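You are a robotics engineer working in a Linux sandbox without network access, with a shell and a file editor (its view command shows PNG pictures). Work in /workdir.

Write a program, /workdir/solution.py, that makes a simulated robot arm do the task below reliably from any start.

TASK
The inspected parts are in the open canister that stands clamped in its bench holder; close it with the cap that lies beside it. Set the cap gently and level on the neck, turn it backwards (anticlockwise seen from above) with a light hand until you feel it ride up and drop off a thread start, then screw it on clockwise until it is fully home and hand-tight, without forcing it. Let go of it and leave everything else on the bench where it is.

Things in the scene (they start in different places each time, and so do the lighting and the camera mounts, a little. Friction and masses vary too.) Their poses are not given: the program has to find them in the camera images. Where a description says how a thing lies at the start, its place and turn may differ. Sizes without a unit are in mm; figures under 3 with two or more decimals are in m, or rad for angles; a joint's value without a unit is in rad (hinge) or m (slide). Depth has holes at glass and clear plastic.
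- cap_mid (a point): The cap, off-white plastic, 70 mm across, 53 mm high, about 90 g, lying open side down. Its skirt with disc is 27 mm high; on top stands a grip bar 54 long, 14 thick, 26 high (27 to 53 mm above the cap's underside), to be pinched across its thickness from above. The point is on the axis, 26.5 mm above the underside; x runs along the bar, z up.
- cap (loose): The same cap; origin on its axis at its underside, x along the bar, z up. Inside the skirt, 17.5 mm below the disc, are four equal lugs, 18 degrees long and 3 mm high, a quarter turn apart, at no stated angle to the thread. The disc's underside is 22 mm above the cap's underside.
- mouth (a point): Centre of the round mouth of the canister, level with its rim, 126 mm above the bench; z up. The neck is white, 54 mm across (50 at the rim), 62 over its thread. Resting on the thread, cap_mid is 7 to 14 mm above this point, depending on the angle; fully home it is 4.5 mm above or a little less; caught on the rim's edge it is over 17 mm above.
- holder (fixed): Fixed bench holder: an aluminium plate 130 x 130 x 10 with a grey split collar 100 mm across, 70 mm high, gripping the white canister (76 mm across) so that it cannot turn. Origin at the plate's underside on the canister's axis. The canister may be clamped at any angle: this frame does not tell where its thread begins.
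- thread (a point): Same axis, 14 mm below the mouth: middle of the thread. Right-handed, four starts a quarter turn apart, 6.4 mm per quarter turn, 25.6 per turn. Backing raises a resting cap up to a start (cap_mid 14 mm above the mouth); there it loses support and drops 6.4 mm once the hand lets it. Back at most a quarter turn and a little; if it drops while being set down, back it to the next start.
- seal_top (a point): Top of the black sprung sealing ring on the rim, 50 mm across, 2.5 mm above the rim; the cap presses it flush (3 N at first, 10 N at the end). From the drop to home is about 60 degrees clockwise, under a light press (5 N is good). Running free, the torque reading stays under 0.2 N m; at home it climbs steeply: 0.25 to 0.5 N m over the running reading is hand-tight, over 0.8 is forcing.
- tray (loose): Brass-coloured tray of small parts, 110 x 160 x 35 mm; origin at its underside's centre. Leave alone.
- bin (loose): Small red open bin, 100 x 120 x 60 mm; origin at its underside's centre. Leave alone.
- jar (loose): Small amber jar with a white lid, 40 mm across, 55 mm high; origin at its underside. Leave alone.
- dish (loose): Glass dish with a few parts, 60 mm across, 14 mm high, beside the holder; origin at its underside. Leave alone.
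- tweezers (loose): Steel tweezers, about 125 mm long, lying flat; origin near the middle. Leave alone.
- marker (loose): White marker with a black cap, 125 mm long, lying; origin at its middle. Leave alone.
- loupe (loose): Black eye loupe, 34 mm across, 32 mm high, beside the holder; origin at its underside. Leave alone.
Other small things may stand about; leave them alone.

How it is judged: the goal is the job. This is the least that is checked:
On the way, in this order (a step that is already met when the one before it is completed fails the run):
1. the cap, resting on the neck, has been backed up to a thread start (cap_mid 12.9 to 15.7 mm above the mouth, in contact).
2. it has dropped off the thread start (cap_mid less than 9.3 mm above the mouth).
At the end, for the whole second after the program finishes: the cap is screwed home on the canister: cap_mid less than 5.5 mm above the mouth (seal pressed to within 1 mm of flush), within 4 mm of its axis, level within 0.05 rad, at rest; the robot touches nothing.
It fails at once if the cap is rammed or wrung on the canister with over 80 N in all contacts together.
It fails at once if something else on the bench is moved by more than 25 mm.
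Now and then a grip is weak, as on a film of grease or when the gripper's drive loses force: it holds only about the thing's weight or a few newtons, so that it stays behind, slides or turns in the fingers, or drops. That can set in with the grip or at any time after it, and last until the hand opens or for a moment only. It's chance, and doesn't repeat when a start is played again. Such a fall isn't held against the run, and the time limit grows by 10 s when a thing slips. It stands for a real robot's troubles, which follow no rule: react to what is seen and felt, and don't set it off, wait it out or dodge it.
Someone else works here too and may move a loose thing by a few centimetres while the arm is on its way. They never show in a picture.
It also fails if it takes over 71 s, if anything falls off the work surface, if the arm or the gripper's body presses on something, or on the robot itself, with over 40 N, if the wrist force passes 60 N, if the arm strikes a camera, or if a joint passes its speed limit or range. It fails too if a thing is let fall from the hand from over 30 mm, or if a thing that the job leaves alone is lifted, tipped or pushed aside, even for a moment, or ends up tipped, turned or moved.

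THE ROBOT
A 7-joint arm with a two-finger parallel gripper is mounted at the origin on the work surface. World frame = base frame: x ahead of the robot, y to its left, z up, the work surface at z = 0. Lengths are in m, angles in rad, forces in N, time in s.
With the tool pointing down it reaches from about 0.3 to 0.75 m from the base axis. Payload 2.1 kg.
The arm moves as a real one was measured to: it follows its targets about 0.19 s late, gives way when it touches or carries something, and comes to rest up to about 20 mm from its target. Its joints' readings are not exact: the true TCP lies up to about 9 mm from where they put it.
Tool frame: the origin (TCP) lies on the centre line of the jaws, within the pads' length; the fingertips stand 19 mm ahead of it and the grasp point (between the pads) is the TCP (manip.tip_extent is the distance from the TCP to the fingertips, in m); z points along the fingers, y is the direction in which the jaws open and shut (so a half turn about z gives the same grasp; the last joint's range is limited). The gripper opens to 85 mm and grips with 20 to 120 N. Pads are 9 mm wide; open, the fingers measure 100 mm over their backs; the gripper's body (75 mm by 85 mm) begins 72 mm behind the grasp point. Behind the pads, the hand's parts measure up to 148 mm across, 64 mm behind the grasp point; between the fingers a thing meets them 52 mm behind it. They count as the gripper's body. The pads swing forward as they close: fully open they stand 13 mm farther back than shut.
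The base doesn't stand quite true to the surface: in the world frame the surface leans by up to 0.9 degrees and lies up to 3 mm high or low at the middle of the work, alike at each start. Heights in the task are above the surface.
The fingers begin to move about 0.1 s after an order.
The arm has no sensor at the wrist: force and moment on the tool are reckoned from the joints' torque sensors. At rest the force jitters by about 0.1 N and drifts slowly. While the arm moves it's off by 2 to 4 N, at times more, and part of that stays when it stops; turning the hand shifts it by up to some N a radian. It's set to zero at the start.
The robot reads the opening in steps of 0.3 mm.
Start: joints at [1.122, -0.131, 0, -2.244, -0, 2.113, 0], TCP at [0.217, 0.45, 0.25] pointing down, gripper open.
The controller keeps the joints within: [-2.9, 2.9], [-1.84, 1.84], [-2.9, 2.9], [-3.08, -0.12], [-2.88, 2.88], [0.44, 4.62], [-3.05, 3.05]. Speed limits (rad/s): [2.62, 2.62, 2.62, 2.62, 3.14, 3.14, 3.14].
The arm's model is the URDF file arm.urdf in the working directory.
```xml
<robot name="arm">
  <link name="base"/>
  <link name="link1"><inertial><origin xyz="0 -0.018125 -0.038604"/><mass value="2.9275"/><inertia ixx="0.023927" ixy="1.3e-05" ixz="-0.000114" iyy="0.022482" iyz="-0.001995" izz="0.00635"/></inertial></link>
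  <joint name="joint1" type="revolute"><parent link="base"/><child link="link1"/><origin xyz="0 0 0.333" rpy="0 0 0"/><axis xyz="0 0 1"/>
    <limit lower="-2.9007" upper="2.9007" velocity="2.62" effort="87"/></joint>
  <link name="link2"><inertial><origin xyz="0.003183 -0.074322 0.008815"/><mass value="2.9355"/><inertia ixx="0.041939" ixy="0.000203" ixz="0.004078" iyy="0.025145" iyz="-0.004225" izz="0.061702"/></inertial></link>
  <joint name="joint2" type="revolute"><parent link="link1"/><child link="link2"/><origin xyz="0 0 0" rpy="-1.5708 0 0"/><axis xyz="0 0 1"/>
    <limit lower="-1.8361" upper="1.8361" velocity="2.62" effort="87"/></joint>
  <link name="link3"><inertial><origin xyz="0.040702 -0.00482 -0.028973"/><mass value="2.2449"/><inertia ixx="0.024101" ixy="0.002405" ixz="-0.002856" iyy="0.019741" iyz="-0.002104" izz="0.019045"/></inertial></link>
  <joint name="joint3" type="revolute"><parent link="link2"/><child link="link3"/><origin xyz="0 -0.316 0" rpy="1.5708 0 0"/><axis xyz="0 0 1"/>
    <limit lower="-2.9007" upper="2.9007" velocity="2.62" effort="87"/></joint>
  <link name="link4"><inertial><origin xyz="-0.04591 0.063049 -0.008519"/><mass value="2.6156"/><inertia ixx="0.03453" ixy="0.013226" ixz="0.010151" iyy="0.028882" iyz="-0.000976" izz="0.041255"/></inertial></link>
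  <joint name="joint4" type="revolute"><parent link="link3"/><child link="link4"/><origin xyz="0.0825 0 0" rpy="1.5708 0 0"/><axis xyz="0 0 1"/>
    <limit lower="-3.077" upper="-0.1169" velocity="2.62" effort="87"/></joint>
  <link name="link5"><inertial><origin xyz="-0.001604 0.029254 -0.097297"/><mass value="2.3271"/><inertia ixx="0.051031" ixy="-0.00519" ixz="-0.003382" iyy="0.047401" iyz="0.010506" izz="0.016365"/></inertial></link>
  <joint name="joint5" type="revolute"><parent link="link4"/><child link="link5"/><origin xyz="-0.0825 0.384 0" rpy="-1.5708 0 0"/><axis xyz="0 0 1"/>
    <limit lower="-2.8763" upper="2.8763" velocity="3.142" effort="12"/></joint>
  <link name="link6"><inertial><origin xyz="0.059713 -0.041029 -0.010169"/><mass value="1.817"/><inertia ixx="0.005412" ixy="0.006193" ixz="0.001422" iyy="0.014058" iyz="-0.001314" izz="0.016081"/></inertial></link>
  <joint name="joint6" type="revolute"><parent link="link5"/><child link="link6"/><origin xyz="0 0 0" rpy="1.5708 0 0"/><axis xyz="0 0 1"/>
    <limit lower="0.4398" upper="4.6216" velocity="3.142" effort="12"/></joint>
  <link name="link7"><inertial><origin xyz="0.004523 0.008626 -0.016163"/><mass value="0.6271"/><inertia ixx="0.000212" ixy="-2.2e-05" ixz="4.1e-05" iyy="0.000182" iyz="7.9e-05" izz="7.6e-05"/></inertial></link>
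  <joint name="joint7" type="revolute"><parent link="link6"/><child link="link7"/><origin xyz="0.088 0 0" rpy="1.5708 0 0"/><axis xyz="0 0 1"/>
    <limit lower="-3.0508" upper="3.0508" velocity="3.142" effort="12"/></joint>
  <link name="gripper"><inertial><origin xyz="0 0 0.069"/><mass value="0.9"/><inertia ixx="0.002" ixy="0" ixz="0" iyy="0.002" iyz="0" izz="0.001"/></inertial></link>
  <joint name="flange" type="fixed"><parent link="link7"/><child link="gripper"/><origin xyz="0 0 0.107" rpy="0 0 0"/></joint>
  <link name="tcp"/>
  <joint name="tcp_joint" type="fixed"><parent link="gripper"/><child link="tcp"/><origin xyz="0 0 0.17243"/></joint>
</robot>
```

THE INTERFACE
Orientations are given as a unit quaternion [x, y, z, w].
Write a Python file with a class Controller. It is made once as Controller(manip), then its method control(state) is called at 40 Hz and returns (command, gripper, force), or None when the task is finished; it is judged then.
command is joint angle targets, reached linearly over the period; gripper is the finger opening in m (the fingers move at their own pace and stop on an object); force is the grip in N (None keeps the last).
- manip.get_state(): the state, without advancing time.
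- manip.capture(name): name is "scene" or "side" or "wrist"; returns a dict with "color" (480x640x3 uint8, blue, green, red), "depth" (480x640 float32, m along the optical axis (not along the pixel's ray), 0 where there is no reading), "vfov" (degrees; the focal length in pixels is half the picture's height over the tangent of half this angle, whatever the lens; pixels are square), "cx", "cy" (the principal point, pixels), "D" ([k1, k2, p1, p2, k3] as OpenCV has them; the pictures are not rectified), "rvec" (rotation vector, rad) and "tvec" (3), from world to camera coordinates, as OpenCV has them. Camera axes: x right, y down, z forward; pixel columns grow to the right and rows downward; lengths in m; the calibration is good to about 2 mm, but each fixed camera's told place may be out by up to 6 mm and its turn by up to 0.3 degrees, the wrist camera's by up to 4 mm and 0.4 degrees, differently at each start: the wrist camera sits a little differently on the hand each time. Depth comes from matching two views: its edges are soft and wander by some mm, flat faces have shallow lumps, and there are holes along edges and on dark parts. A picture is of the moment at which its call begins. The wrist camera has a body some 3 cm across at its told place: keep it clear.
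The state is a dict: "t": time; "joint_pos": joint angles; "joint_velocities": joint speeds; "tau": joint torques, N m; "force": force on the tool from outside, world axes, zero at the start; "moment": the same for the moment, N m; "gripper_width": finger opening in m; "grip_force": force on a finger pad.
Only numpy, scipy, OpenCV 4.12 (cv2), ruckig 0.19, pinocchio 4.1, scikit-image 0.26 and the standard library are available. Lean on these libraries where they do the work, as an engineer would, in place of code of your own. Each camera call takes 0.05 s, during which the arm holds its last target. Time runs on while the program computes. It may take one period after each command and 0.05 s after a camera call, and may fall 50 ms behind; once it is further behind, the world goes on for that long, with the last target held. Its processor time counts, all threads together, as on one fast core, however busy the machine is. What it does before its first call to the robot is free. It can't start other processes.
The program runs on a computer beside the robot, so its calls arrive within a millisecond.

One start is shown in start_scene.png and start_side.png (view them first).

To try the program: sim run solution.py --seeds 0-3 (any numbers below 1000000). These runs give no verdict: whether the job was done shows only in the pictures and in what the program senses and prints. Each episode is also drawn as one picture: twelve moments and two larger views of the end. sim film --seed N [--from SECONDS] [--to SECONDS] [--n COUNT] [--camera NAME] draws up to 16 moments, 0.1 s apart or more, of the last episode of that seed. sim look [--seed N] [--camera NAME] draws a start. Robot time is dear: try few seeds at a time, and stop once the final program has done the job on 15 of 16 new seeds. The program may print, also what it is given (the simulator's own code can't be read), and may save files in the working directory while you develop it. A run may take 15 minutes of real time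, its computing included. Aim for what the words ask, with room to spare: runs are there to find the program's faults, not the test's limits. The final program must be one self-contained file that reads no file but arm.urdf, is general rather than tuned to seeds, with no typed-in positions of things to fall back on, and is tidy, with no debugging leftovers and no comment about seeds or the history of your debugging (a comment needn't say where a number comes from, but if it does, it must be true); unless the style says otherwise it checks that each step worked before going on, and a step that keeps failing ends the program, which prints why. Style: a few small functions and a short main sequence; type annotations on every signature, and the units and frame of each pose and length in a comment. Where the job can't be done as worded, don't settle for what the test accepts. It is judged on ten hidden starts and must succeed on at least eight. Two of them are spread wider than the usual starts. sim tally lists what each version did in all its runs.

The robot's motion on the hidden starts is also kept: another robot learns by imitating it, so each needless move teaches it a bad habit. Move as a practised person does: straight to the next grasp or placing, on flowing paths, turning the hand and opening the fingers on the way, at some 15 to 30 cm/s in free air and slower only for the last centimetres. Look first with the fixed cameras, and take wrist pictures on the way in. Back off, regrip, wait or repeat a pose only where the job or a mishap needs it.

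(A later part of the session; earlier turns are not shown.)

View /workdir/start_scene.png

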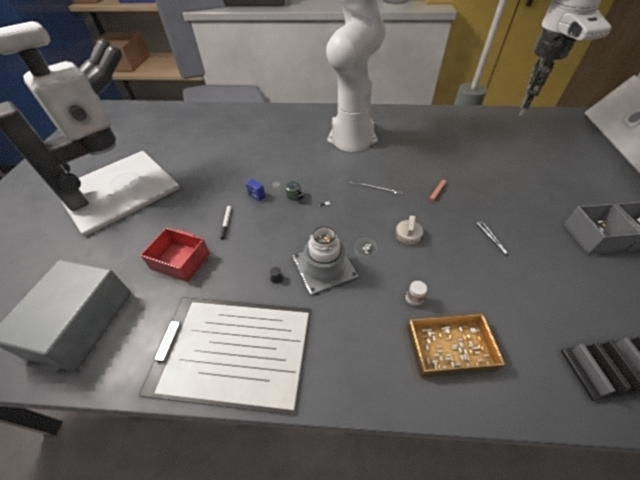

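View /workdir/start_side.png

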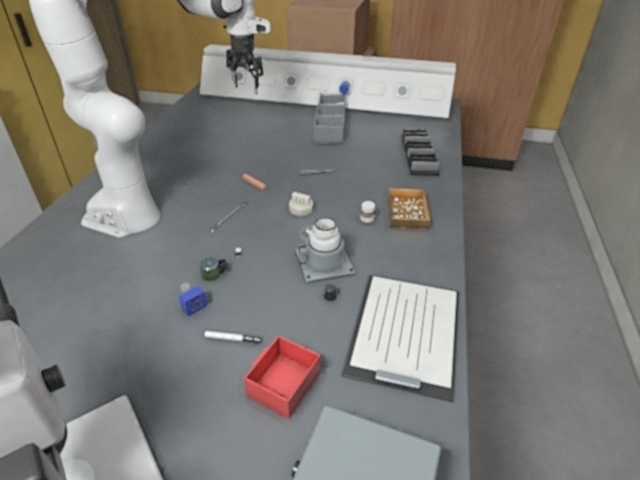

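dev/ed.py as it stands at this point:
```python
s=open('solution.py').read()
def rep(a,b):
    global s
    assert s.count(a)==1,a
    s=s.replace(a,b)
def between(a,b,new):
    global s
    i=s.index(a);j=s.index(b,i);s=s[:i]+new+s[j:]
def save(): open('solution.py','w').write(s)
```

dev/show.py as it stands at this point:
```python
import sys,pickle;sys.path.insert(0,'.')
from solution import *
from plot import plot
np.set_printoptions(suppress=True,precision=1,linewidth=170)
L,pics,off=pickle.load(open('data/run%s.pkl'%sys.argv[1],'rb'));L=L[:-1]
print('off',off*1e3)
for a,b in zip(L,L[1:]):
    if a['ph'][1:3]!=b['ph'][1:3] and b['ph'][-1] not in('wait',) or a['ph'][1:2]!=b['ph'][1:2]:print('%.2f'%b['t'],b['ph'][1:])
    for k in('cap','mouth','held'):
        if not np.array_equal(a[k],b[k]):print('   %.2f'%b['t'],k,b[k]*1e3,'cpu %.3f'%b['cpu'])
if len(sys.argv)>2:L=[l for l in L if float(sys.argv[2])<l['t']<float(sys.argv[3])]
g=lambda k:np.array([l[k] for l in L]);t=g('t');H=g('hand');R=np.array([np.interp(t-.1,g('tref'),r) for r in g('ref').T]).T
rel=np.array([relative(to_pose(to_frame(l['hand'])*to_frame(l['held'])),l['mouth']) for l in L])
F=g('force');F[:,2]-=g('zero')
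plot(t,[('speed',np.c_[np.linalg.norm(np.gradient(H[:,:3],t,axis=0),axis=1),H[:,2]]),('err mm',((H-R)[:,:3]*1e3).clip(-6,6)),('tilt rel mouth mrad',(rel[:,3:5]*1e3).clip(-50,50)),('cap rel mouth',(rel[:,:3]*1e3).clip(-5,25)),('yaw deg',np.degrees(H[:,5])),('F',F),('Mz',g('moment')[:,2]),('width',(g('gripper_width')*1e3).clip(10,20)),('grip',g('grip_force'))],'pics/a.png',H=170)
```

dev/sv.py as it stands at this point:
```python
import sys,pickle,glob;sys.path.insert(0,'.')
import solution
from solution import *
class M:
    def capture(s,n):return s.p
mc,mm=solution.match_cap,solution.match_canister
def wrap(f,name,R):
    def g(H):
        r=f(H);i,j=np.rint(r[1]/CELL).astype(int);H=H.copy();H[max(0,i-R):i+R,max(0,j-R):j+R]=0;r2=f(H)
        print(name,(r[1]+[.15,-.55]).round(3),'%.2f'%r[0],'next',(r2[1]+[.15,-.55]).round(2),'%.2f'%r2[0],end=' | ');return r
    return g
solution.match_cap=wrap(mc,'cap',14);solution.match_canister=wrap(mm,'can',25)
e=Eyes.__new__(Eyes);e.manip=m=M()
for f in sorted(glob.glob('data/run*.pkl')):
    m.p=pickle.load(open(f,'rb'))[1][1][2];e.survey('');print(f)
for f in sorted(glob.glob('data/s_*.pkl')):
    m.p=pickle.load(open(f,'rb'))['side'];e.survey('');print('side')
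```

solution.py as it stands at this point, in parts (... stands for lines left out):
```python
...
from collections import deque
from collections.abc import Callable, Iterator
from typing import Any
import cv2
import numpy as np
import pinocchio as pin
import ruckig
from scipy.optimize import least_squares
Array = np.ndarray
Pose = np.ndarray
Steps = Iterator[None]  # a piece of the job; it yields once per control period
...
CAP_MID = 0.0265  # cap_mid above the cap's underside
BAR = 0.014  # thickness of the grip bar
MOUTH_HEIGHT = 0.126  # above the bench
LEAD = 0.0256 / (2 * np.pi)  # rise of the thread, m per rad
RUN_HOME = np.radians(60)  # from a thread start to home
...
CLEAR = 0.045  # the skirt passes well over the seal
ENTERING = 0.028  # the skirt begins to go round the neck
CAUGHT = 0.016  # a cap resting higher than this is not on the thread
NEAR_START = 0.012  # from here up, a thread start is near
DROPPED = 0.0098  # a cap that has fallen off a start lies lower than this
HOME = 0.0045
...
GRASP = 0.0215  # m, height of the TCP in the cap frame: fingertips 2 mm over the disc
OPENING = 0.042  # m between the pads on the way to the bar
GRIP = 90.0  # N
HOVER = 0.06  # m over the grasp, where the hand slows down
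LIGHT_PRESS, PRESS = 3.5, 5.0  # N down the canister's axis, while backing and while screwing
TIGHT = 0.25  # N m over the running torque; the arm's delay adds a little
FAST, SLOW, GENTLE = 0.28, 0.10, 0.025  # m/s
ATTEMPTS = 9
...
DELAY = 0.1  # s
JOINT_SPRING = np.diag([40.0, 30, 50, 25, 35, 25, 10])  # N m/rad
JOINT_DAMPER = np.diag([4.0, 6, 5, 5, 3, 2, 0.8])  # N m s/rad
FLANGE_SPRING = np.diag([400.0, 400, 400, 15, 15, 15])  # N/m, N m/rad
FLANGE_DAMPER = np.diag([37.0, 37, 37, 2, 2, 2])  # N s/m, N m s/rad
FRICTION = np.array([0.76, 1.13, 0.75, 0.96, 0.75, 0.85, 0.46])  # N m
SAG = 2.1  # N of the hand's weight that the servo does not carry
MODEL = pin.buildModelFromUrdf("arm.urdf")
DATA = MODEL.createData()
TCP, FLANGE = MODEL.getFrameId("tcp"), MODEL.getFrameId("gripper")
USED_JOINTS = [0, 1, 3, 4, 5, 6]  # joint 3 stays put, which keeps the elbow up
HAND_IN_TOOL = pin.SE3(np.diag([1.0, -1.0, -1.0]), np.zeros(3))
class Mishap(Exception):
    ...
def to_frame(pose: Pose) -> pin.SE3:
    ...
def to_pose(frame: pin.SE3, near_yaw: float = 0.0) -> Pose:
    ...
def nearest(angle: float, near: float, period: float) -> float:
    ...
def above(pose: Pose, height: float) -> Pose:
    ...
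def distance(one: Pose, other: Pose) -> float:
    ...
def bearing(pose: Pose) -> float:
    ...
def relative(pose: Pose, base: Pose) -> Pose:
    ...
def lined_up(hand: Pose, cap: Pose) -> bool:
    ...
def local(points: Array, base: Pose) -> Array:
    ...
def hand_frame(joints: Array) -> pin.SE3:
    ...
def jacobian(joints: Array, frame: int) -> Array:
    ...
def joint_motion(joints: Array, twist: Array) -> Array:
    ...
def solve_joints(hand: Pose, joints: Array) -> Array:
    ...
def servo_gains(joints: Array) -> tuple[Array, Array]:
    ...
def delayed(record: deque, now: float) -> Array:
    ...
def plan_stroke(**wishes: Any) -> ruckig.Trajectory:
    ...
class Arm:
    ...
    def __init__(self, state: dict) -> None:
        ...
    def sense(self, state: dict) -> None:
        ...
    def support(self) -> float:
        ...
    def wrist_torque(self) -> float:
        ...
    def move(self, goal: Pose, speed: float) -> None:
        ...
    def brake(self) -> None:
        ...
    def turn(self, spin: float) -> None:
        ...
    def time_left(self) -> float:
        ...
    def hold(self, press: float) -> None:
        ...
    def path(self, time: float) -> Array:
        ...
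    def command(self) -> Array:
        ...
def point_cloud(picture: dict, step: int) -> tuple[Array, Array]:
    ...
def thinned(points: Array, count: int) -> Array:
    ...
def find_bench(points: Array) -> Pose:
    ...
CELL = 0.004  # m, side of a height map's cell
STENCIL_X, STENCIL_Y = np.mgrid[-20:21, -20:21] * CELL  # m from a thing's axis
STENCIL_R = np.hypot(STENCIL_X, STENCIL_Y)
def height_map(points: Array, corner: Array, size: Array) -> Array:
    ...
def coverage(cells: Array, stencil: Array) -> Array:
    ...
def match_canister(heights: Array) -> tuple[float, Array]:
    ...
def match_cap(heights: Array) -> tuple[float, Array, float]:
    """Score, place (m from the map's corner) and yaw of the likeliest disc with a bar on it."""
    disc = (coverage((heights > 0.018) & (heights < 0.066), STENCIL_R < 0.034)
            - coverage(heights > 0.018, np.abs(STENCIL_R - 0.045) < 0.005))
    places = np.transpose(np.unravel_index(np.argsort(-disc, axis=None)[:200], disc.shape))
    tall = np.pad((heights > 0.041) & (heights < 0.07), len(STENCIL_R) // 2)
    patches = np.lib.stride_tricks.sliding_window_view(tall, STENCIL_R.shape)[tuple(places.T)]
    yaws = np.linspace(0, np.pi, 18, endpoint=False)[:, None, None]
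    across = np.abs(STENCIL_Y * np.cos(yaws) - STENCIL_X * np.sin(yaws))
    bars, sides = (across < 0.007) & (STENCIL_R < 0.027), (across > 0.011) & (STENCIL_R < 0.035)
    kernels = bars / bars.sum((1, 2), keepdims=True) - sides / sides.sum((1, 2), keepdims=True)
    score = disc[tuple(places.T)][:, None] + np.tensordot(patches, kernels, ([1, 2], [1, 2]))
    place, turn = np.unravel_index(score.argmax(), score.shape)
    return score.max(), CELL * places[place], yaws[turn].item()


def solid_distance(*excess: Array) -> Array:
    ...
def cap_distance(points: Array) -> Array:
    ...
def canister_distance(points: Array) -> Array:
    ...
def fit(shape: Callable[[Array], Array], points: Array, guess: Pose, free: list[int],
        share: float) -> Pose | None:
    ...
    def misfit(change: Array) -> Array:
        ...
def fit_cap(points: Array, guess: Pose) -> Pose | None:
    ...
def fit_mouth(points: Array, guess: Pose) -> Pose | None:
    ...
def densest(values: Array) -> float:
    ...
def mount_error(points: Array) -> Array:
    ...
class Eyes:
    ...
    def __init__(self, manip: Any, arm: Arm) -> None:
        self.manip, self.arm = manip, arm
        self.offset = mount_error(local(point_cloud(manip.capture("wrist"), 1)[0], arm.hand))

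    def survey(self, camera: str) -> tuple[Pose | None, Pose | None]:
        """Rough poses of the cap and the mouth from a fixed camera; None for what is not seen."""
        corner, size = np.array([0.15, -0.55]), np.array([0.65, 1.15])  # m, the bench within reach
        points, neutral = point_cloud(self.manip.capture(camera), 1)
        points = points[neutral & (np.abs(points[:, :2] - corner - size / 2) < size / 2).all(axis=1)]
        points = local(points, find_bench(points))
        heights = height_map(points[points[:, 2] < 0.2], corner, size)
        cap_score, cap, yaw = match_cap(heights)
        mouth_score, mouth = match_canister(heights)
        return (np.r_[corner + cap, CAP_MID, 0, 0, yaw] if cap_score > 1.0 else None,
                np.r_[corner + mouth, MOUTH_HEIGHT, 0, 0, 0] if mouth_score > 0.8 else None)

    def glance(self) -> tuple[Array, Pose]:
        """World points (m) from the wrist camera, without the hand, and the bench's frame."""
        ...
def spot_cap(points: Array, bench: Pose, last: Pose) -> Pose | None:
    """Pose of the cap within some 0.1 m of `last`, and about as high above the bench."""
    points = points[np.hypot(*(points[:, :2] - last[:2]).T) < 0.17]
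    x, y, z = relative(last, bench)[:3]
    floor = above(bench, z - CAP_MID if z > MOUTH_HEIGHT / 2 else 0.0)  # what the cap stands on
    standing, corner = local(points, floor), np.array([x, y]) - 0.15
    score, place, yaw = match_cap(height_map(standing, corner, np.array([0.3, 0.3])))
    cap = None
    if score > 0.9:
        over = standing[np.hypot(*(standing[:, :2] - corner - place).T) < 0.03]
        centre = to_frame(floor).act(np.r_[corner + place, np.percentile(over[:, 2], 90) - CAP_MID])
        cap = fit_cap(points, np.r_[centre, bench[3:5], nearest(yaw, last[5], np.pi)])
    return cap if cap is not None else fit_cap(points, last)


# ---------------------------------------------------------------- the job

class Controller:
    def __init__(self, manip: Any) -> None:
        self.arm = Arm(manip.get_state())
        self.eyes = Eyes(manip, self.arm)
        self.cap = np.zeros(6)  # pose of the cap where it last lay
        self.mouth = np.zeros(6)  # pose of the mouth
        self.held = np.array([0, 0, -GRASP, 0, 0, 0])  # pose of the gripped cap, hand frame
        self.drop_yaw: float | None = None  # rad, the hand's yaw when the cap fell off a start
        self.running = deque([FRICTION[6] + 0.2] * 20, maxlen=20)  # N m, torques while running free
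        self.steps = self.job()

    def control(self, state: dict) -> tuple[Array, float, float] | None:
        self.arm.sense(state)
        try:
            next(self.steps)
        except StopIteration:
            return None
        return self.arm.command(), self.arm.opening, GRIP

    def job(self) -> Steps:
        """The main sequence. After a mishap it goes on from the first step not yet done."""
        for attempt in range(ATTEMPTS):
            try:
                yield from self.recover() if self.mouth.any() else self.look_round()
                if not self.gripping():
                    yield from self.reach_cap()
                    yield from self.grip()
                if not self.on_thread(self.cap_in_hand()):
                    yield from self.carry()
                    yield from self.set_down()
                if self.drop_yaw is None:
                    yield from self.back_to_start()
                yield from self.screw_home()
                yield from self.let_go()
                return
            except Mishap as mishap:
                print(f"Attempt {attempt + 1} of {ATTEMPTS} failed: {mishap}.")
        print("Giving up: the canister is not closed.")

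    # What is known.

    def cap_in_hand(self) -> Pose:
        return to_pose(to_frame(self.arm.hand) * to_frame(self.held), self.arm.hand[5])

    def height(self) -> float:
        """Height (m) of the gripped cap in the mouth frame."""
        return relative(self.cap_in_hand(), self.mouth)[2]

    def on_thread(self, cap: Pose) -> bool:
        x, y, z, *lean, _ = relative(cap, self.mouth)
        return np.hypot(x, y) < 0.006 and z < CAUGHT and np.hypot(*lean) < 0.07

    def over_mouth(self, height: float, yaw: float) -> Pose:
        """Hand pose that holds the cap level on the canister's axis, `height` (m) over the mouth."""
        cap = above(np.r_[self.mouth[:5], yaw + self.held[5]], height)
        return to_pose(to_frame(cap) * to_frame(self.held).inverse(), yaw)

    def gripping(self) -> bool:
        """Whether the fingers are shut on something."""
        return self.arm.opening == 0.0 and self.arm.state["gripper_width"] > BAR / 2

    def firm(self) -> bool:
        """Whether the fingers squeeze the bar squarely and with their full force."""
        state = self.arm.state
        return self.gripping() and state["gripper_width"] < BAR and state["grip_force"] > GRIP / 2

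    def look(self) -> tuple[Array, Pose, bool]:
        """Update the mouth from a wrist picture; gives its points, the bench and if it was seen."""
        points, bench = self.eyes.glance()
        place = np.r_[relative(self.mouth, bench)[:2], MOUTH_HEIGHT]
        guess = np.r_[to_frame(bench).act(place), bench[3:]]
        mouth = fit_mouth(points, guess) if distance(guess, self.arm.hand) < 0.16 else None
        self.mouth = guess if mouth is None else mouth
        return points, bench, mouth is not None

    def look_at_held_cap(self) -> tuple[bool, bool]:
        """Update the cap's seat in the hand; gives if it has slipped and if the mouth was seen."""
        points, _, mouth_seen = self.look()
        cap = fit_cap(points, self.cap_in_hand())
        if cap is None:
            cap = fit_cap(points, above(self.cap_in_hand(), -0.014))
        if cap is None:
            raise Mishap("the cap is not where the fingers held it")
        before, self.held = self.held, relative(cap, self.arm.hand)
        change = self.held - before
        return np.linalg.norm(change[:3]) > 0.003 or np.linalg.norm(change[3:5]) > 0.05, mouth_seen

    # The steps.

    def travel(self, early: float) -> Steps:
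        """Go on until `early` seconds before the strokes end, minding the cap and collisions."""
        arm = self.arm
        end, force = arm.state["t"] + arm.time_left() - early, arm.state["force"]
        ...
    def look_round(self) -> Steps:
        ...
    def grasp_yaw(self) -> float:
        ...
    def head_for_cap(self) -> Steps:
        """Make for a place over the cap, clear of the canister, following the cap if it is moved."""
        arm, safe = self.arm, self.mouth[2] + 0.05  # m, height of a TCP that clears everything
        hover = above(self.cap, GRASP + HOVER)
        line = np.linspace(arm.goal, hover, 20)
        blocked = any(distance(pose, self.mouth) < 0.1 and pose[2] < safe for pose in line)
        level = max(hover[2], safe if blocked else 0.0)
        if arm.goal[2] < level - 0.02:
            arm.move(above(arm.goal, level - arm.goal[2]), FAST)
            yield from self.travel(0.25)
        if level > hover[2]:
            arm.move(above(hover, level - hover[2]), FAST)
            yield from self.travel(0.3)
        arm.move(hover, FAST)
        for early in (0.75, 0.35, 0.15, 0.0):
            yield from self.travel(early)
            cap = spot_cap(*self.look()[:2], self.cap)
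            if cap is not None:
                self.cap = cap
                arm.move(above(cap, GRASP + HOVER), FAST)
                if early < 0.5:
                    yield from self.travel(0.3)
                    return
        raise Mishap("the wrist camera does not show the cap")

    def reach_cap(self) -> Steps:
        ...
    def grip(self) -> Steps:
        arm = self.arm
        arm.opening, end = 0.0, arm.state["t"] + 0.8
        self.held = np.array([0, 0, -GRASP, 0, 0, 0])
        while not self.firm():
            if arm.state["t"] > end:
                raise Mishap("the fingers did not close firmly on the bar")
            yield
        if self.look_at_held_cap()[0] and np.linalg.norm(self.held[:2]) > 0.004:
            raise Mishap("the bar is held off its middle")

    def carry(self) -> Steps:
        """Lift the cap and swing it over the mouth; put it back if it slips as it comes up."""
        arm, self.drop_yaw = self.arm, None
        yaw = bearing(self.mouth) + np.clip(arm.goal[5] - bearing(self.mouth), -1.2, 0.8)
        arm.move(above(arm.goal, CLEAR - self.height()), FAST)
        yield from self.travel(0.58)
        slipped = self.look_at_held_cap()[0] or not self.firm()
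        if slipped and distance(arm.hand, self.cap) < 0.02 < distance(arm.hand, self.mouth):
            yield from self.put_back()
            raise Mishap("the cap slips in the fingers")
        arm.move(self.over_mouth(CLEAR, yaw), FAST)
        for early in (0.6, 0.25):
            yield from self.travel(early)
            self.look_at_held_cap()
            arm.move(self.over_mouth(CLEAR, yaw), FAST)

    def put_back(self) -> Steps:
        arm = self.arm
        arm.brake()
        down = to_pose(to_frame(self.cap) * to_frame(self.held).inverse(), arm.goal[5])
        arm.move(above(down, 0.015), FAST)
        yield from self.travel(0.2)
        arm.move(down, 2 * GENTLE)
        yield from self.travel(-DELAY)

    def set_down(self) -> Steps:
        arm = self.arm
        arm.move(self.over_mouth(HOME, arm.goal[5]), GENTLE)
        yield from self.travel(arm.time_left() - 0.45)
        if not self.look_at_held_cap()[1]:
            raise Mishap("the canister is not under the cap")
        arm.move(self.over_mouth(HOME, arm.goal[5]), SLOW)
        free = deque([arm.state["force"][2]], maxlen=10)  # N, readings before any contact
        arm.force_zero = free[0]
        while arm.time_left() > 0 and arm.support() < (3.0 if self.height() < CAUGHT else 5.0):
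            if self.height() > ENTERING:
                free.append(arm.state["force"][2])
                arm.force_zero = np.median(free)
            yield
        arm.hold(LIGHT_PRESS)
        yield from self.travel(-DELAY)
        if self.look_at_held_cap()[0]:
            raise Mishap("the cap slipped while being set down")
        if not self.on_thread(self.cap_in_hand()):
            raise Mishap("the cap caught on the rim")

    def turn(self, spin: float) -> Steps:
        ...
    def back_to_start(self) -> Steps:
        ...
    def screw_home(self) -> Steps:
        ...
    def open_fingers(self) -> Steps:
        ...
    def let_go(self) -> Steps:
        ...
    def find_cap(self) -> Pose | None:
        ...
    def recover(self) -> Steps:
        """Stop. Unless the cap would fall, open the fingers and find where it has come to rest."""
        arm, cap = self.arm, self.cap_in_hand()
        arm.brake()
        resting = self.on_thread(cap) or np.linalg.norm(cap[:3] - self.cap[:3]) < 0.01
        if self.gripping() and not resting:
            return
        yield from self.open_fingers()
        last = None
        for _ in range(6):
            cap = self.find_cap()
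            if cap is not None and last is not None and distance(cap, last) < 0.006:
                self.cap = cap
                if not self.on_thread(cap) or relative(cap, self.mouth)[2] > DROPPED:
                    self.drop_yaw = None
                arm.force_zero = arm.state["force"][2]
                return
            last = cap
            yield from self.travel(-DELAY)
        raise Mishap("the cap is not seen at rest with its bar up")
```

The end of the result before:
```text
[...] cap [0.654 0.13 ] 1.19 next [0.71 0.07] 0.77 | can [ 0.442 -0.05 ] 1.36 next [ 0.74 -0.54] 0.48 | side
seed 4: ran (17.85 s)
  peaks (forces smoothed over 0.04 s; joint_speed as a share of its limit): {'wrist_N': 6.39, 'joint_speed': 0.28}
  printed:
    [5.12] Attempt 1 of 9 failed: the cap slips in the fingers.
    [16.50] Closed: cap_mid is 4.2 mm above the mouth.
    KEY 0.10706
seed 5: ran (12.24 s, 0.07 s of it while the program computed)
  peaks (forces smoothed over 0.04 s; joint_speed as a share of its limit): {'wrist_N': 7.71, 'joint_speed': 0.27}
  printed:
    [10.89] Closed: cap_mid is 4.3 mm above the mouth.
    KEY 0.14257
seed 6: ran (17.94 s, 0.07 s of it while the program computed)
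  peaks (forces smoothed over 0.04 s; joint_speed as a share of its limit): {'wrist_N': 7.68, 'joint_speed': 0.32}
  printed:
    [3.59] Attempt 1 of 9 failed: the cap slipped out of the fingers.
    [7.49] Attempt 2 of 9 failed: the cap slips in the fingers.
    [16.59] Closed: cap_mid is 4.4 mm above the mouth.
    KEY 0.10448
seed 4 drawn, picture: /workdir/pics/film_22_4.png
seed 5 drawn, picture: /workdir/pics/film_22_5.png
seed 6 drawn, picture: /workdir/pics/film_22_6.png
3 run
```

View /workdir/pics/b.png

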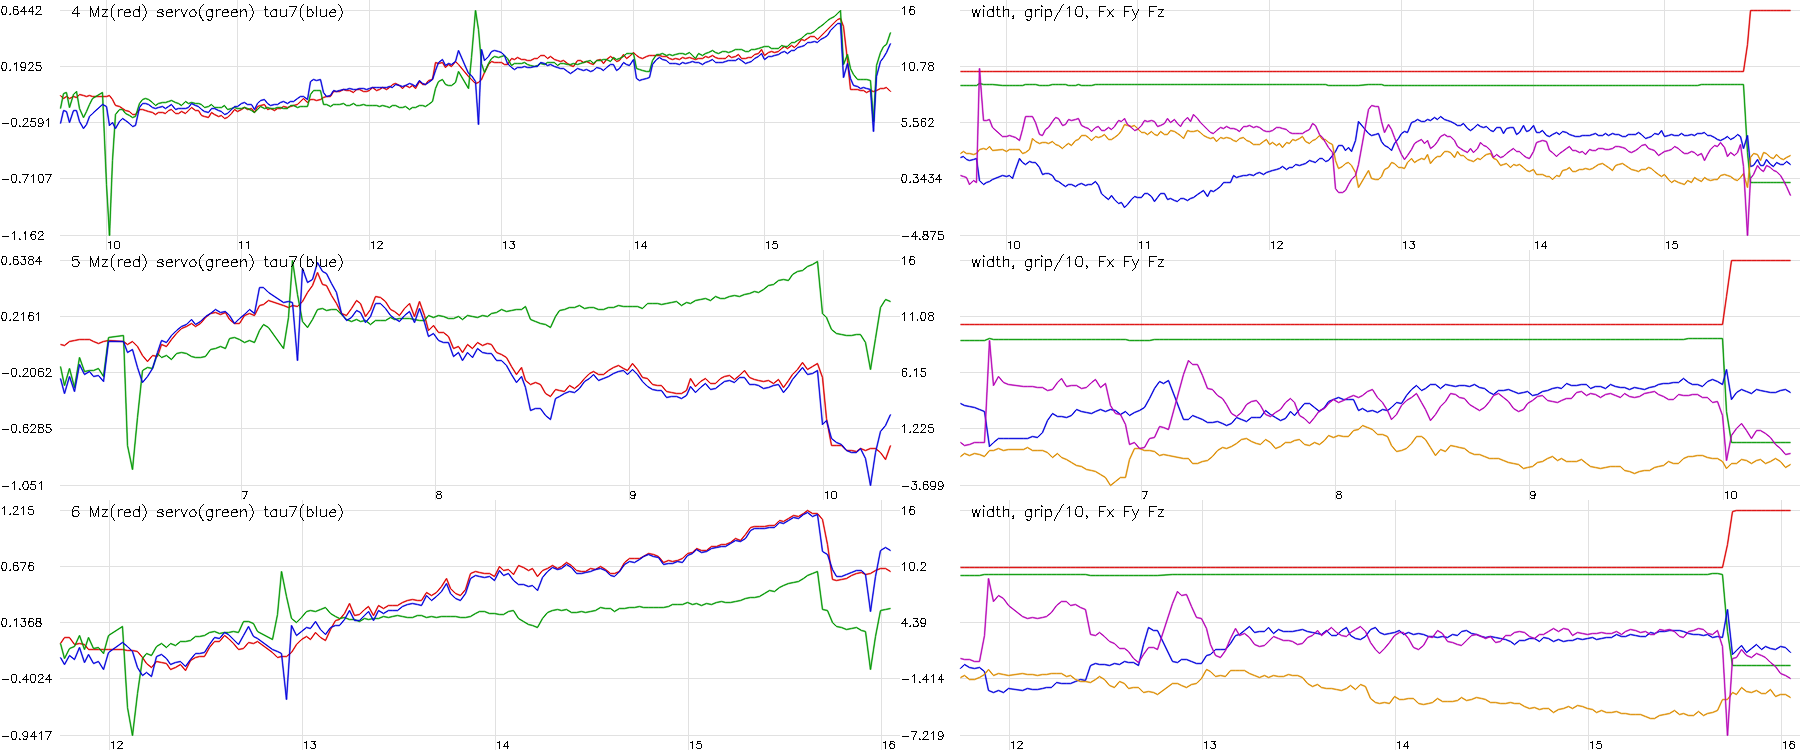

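```bash
cd /workdir; cat > dev/edit4.py <<'E'
from ed import *
rep('''    disc = (coverage((heights > 0.018) & (heights < 0.066), STENCIL_R < 0.034)
''','''    disc = (coverage((heights > 0.018) & (heights < 0.066), STENCIL_R < 0.034)
            + coverage((heights > 0.02) & (heights < 0.035), STENCIL_R < 0.034)
''')
rep('''        cap_score, cap, yaw = match_cap(heights)
        mouth_score, mouth = match_canister(heights)
''','''        mouth_score, mouth = match_canister(heights)
        for pose in self.ruled_out:
            row, column = (pose[:2] - corner) / CELL
            cv2.circle(heights, (round(column), round(row)), round(0.03 / CELL), 0.0, cv2.FILLED)
        cap_score, cap, yaw = match_cap(heights)
''')
rep('''        self.offset = mount''','''        self.ruled_out: list[Pose] = []  # things that a closer look showed not to be the cap
        self.offset = mount''')
rep('''        raise Mishap("the wrist camera does not''','''        self.eyes.ruled_out.append(self.cap)
        raise Mishap("the wrist camera does not''')
save()
E
python3 dev/edit4.py; sed -i 's/e.manip=m=M()/e.manip=m=M();e.ruled_out=[np.array([.3,.5,0])]/' dev/sv.py; python3 dev/sv.py | cut -d'|' -f1,3; python3 dev/show.py 6 0 12 | grep -v mouth | head -50
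```

View /workdir/pics/a.png

```text
can [ 0.53 -0.09] 1.38 next [ 0.73 -0.55] 0.26 | data/run0.pkl
can [0.434 0.018] 1.33 next [ 0.74 -0.55] 0.28 | data/run1.pkl
can [ 0.438 -0.05 ] 1.24 next [ 0.73 -0.55] 0.32 | data/run2.pkl
can [ 0.506 -0.186] 1.31 next [ 0.73 -0.54] 0.35 | data/run3.pkl
can [ 0.518 -0.158] 1.35 next [ 0.73 -0.54] 0.30 | data/run4.pkl
can [ 0.606 -0.094] 1.50 next [ 0.74 -0.55] 0.26 | data/run5.pkl
can [ 0.482 -0.07 ] 1.33 next [ 0.74 -0.54] 0.34 | data/run6.pkl
can [ 0.498 -0.154] 1.34 next [ 0.73 -0.55] 0.25 | data/run7.pkl
can [ 0.55  -0.162] 1.40 next [ 0.74 -0.55] 0.21 | data/run8.pkl
can [ 0.498 -0.102] 1.35 next [ 0.73 -0.55] 0.31 | data/run9.pkl
can [0.43  0.014] 1.17 next [ 0.73 -0.54] 0.24 | side
can [ 0.478 -0.07 ] 1.30 next [ 0.74 -0.55] 0.42 | side
can [ 0.514 -0.158] 1.38 next [ 0.73 -0.53] 0.24 | side
can [ 0.494 -0.158] 1.41 next [ 0.73 -0.55] 0.34 | side
can [ 0.53 -0.09] 1.27 next [ 0.73 -0.55] 0.28 | side
can [ 0.602 -0.098] 1.30 next [ 0.73 -0.55] 0.23 | side
can [ 0.506 -0.19 ] 1.34 next [ 0.74 -0.55] 0.35 | side
can [ 0.442 -0.05 ] 1.36 next [ 0.74 -0.54] 0.48 | side
off [0.1 2.  3. ]
0.19 ['reach_cap', 'head_for_cap', 'travel']
   0.19 cap [ 614.   330.    26.5    0.     0.  1570.8] cpu 0.000
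   1.44 cap [ 617.5  334.1   30.9   -1.7  -20.4 1575.2] cpu 0.042
   1.84 cap [ 616.9  333.7   29.4   -5.1  -21.4 1572.3] cpu 0.037
1.92 ['reach_cap', 'travel']
   2.19 cap [ 616.3  333.7   28.4   -6.   -21.4 1575.6] cpu 0.039
2.79 ['grip']
3.12 ['carry', 'travel']
   3.12 held [  0.2   0.1 -21.4  -0.    0.    2.5] cpu 0.026
3.52 ['carry', 'put_back', 'travel']
   3.52 held [  0.    0.6 -41.8  -0.    0.   39.2] cpu 0.048
3.59 ['recover', 'open_fingers']
3.87 ['recover', 'travel']
4.09 ['reach_cap', 'travel']
   4.09 cap [ 617.9  332.4   28.3   -6.7  -21.7 1574.5] cpu 0.049
   4.87 cap [ 616.7  332.5   28.5   -6.3  -21.7 1541.4] cpu 0.037
5.47 ['grip']
   5.47 held [  0.    0.  -21.5   0.    0.    0. ] cpu 0.000
5.79 ['carry', 'travel']
   5.79 held [ -0.8   0.1 -21.   -0.    0.   16.6] cpu 0.032
6.19 ['carry', 'put_back', 'travel']
   6.19 held [ -0.9  -0.2 -20.9  -0.    0.  -30.7] cpu 0.035
7.49 ['recover', 'open_fingers']
7.67 ['recover', 'travel']
7.77 ['reach_cap', 'travel']
   7.77 cap [ 616.2  332.2   28.7   -5.8  -21.  1553.4] cpu 0.042
   7.84 cap [ 615.7  332.1   28.7   -5.6  -21.4 1560.3] cpu 0.041
8.04 ['grip']
   8.04 held [  0.    0.  -21.5   0.    0.    0. ] cpu 0.000
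8.37 ['carry', 'travel']
   8.37 held [ -1.1   0.1 -21.6  -0.    0.  -14.3] cpu 0.035
   8.77 held [ -1.2   0.6 -21.7  -0.    0.   34. ] cpu 0.031
   10.14 held [ -0.9  -0.2 -24.2  -0.    0.  -44.4] cpu 0.055
10.49 ['set_down', 'travel']
   10.49 held [ -1.    0.1 -24.2   0.    0.   29.2] cpu 0.043
10.94 ['set_down']
   10.94 held [ -1.1   0.3 -24.2  -0.    0.   25.3] cpu 0.044
11.89 ['set_down', 'travel']
11.99 ['back_to_start', 'turn']
   11.99 held [ -1.2  -0.2 -24.1  -0.    0.  -21. ] cpu 0.045
12.77 ['screw_home', 'turn']
   12.77 held [ -0.9  -0.2 -24.2  -0.    0.    1.6] cpu 0.049
15.59 ['let_go', 'open_fingers']
15.79 ['let_go', 'travel']
```

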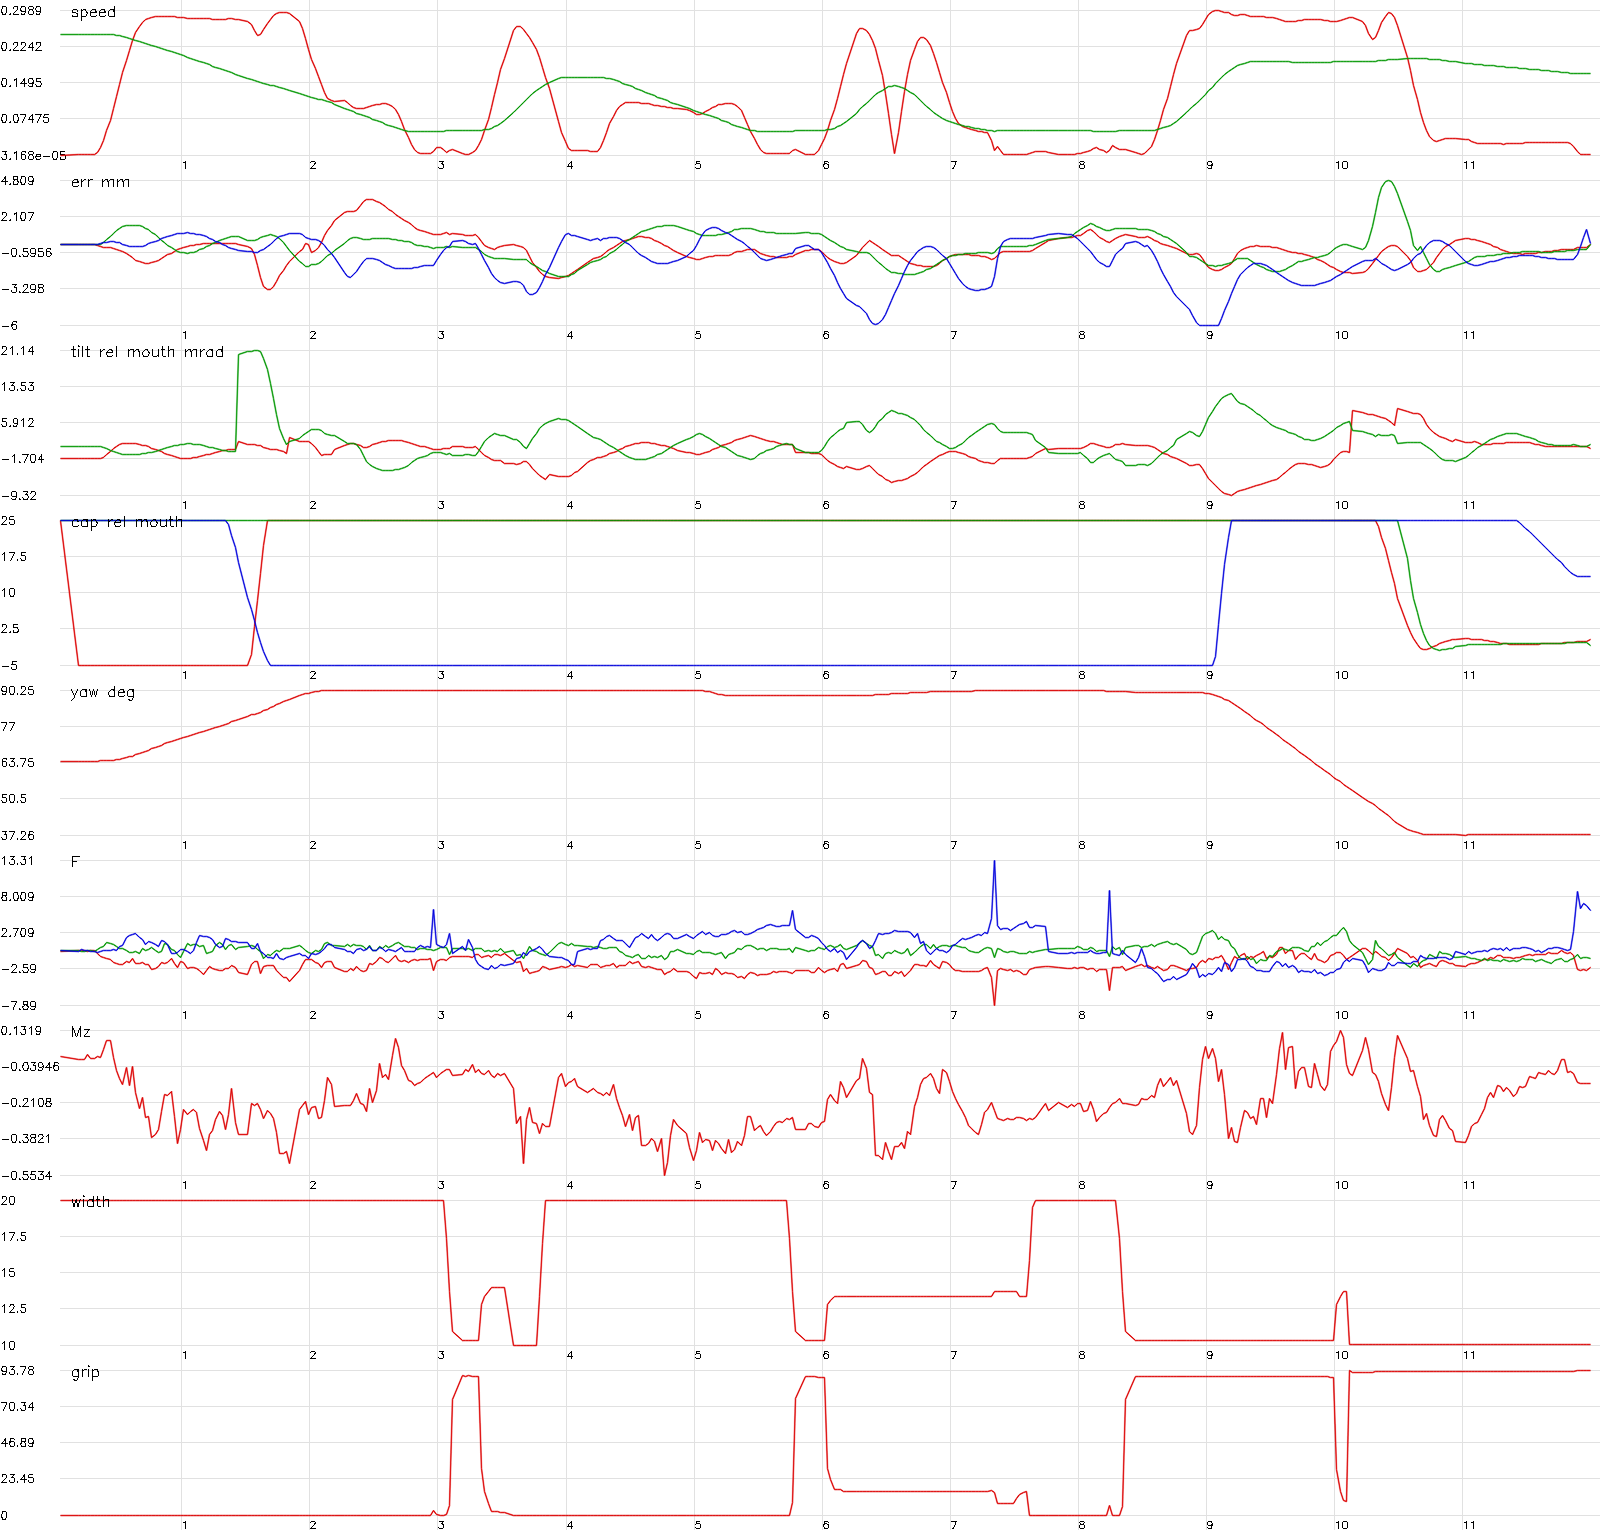

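```bash
cd /workdir; cat > dev/edit5.py <<'E'
from ed import *
between("        yield from self.travel(0.58)","            yield from self.put_back()",'''        while self.firm() and arm.time_left() > 0.58:
            yield
        if distance(arm.hand, self.cap) < 0.02 < distance(arm.hand, self.mouth) and not self.firm():
''')
rep('''"the cap slips in the fingers"''','''"the grip gave way while lifting the cap"''')
rep("put it back if it slips as it comes up","put it back if the grip fails at once")
rep('''        arm.move(above(down, 0.015), FAST)
        yield from self.travel(0.2)
        arm.move(down, 2 * GENTLE)
''','''        if arm.goal[2] > down[2] + 0.012:
            arm.move(above(down, 0.012), FAST)
            yield from self.travel(0.1)
        arm.move(down, GENTLE)
''')
rep('''        arm.brake()
        down =''','''        arm.brake()
        yield from self.travel(0.1)
        self.look_at_held_cap()
        down =''')
between("    def look_at_held_cap","    # The steps.",'''    def look_at_held_cap(self) -> bool:
        """Update the mouth and the cap's seat in the hand; gives whether the mouth was seen."""
        points, _, mouth_seen = self.look()
        for slide in (0.0, 0.014):  # m down between the fingers
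            if (cap := fit_cap(points, above(self.cap_in_hand(), -slide))) is not None:
                self.held = relative(cap, self.arm.hand)
                return mouth_seen
        raise Mishap("the cap is not where the fingers held it")

    def check_hold(self) -> None:
        """See that the cap sits deep, central and square enough in the hand to be turned."""
        self.look_at_held_cap()
        x, y, z, *lean, _ = self.held
        if np.hypot(x, y) > 0.004 or z < -GRASP - 0.008 or np.hypot(*lean) > 0.04:
            raise Mishap("the cap has slipped askew or low in the fingers")

''')
between("        if self.look_at_held_cap()[0] and","\n    def carry","        self.check_hold()\n")
rep("if not self.look_at_held_cap()[1]:","if not self.look_at_held_cap():")
rep('''        if self.look_at_held_cap()[0]:
            raise Mishap("the cap slipped while being set down")
''','''        self.check_hold()
''')
rep('''        while arm.time_left() > 0 and arm.support() < (3.0 if self.height() < CAUGHT else 5.0):
''','''        while arm.time_left() > 0 and self.gripping():
            if arm.support() > (3.0 if self.height() < CAUGHT else 5.0):
                break
''')
save()
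E
python3 dev/edit5.py;python3 dev/sv.py | cut -d'|' -f2,3; grep -n "score >" solution.py
```

```text
 cap [0.462 0.174] 1.82 next [0.73 0.03] 1.12 | data/run0.pkl
 cap [0.442 0.31 ] 1.87 next [0.68 0.09] 1.17 | data/run1.pkl
 cap [0.65 0.13] 2.38 next [0.7  0.06] 1.01 | data/run2.pkl
 cap [0.466 0.286] 2.13 next [0.71 0.15] 1.04 | data/run3.pkl
 cap [0.602 0.246] 2.36 next [ 0.33 -0.17] 0.93 | data/run4.pkl
 cap [0.59  0.154] 2.00 next [0.68 0.16] 1.02 | data/run5.pkl
 cap [0.614 0.33 ] 2.10 next [ 0.33 -0.18] 0.78 | data/run6.pkl
 cap [0.586 0.038] 2.43 next [0.67 0.11] 1.14 | data/run7.pkl
 cap [0.53  0.242] 1.89 next [0.68 0.09] 1.14 | data/run8.pkl
 cap [0.63 0.29] 2.06 next [0.7  0.08] 1.10 | data/run9.pkl
 cap [0.446 0.302] 1.35 next [ 0.33 -0.3 ] 1.15 | side
 cap [0.614 0.338] 1.11 next [ 0.33 -0.16] 1.11 | side
 cap [0.598 0.246] 1.48 next [ 0.32 -0.17] 0.97 | side
 cap [0.586 0.034] 1.69 next [ 0.32 -0.17] 0.94 | side
 cap [0.462 0.166] 1.41 next [ 0.33 -0.3 ] 1.24 | side
 cap [0.586 0.15 ] 1.60 next [ 0.32 -0.18] 1.16 | side
 cap [0.466 0.29 ] 1.48 next [ 0.32 -0.16] 1.31 | side
 cap [0.654 0.13 ] 1.54 next [0.77 0.57] 0.53 | side
465:        return (np.r_[corner + cap, CAP_MID, 0, 0, yaw] if cap_score > 1.0 else None,
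466:                np.r_[corner + mouth, MOUTH_HEIGHT, 0, 0, 0] if mouth_score > 0.8 else None)
488:    if score > 0.9:
```

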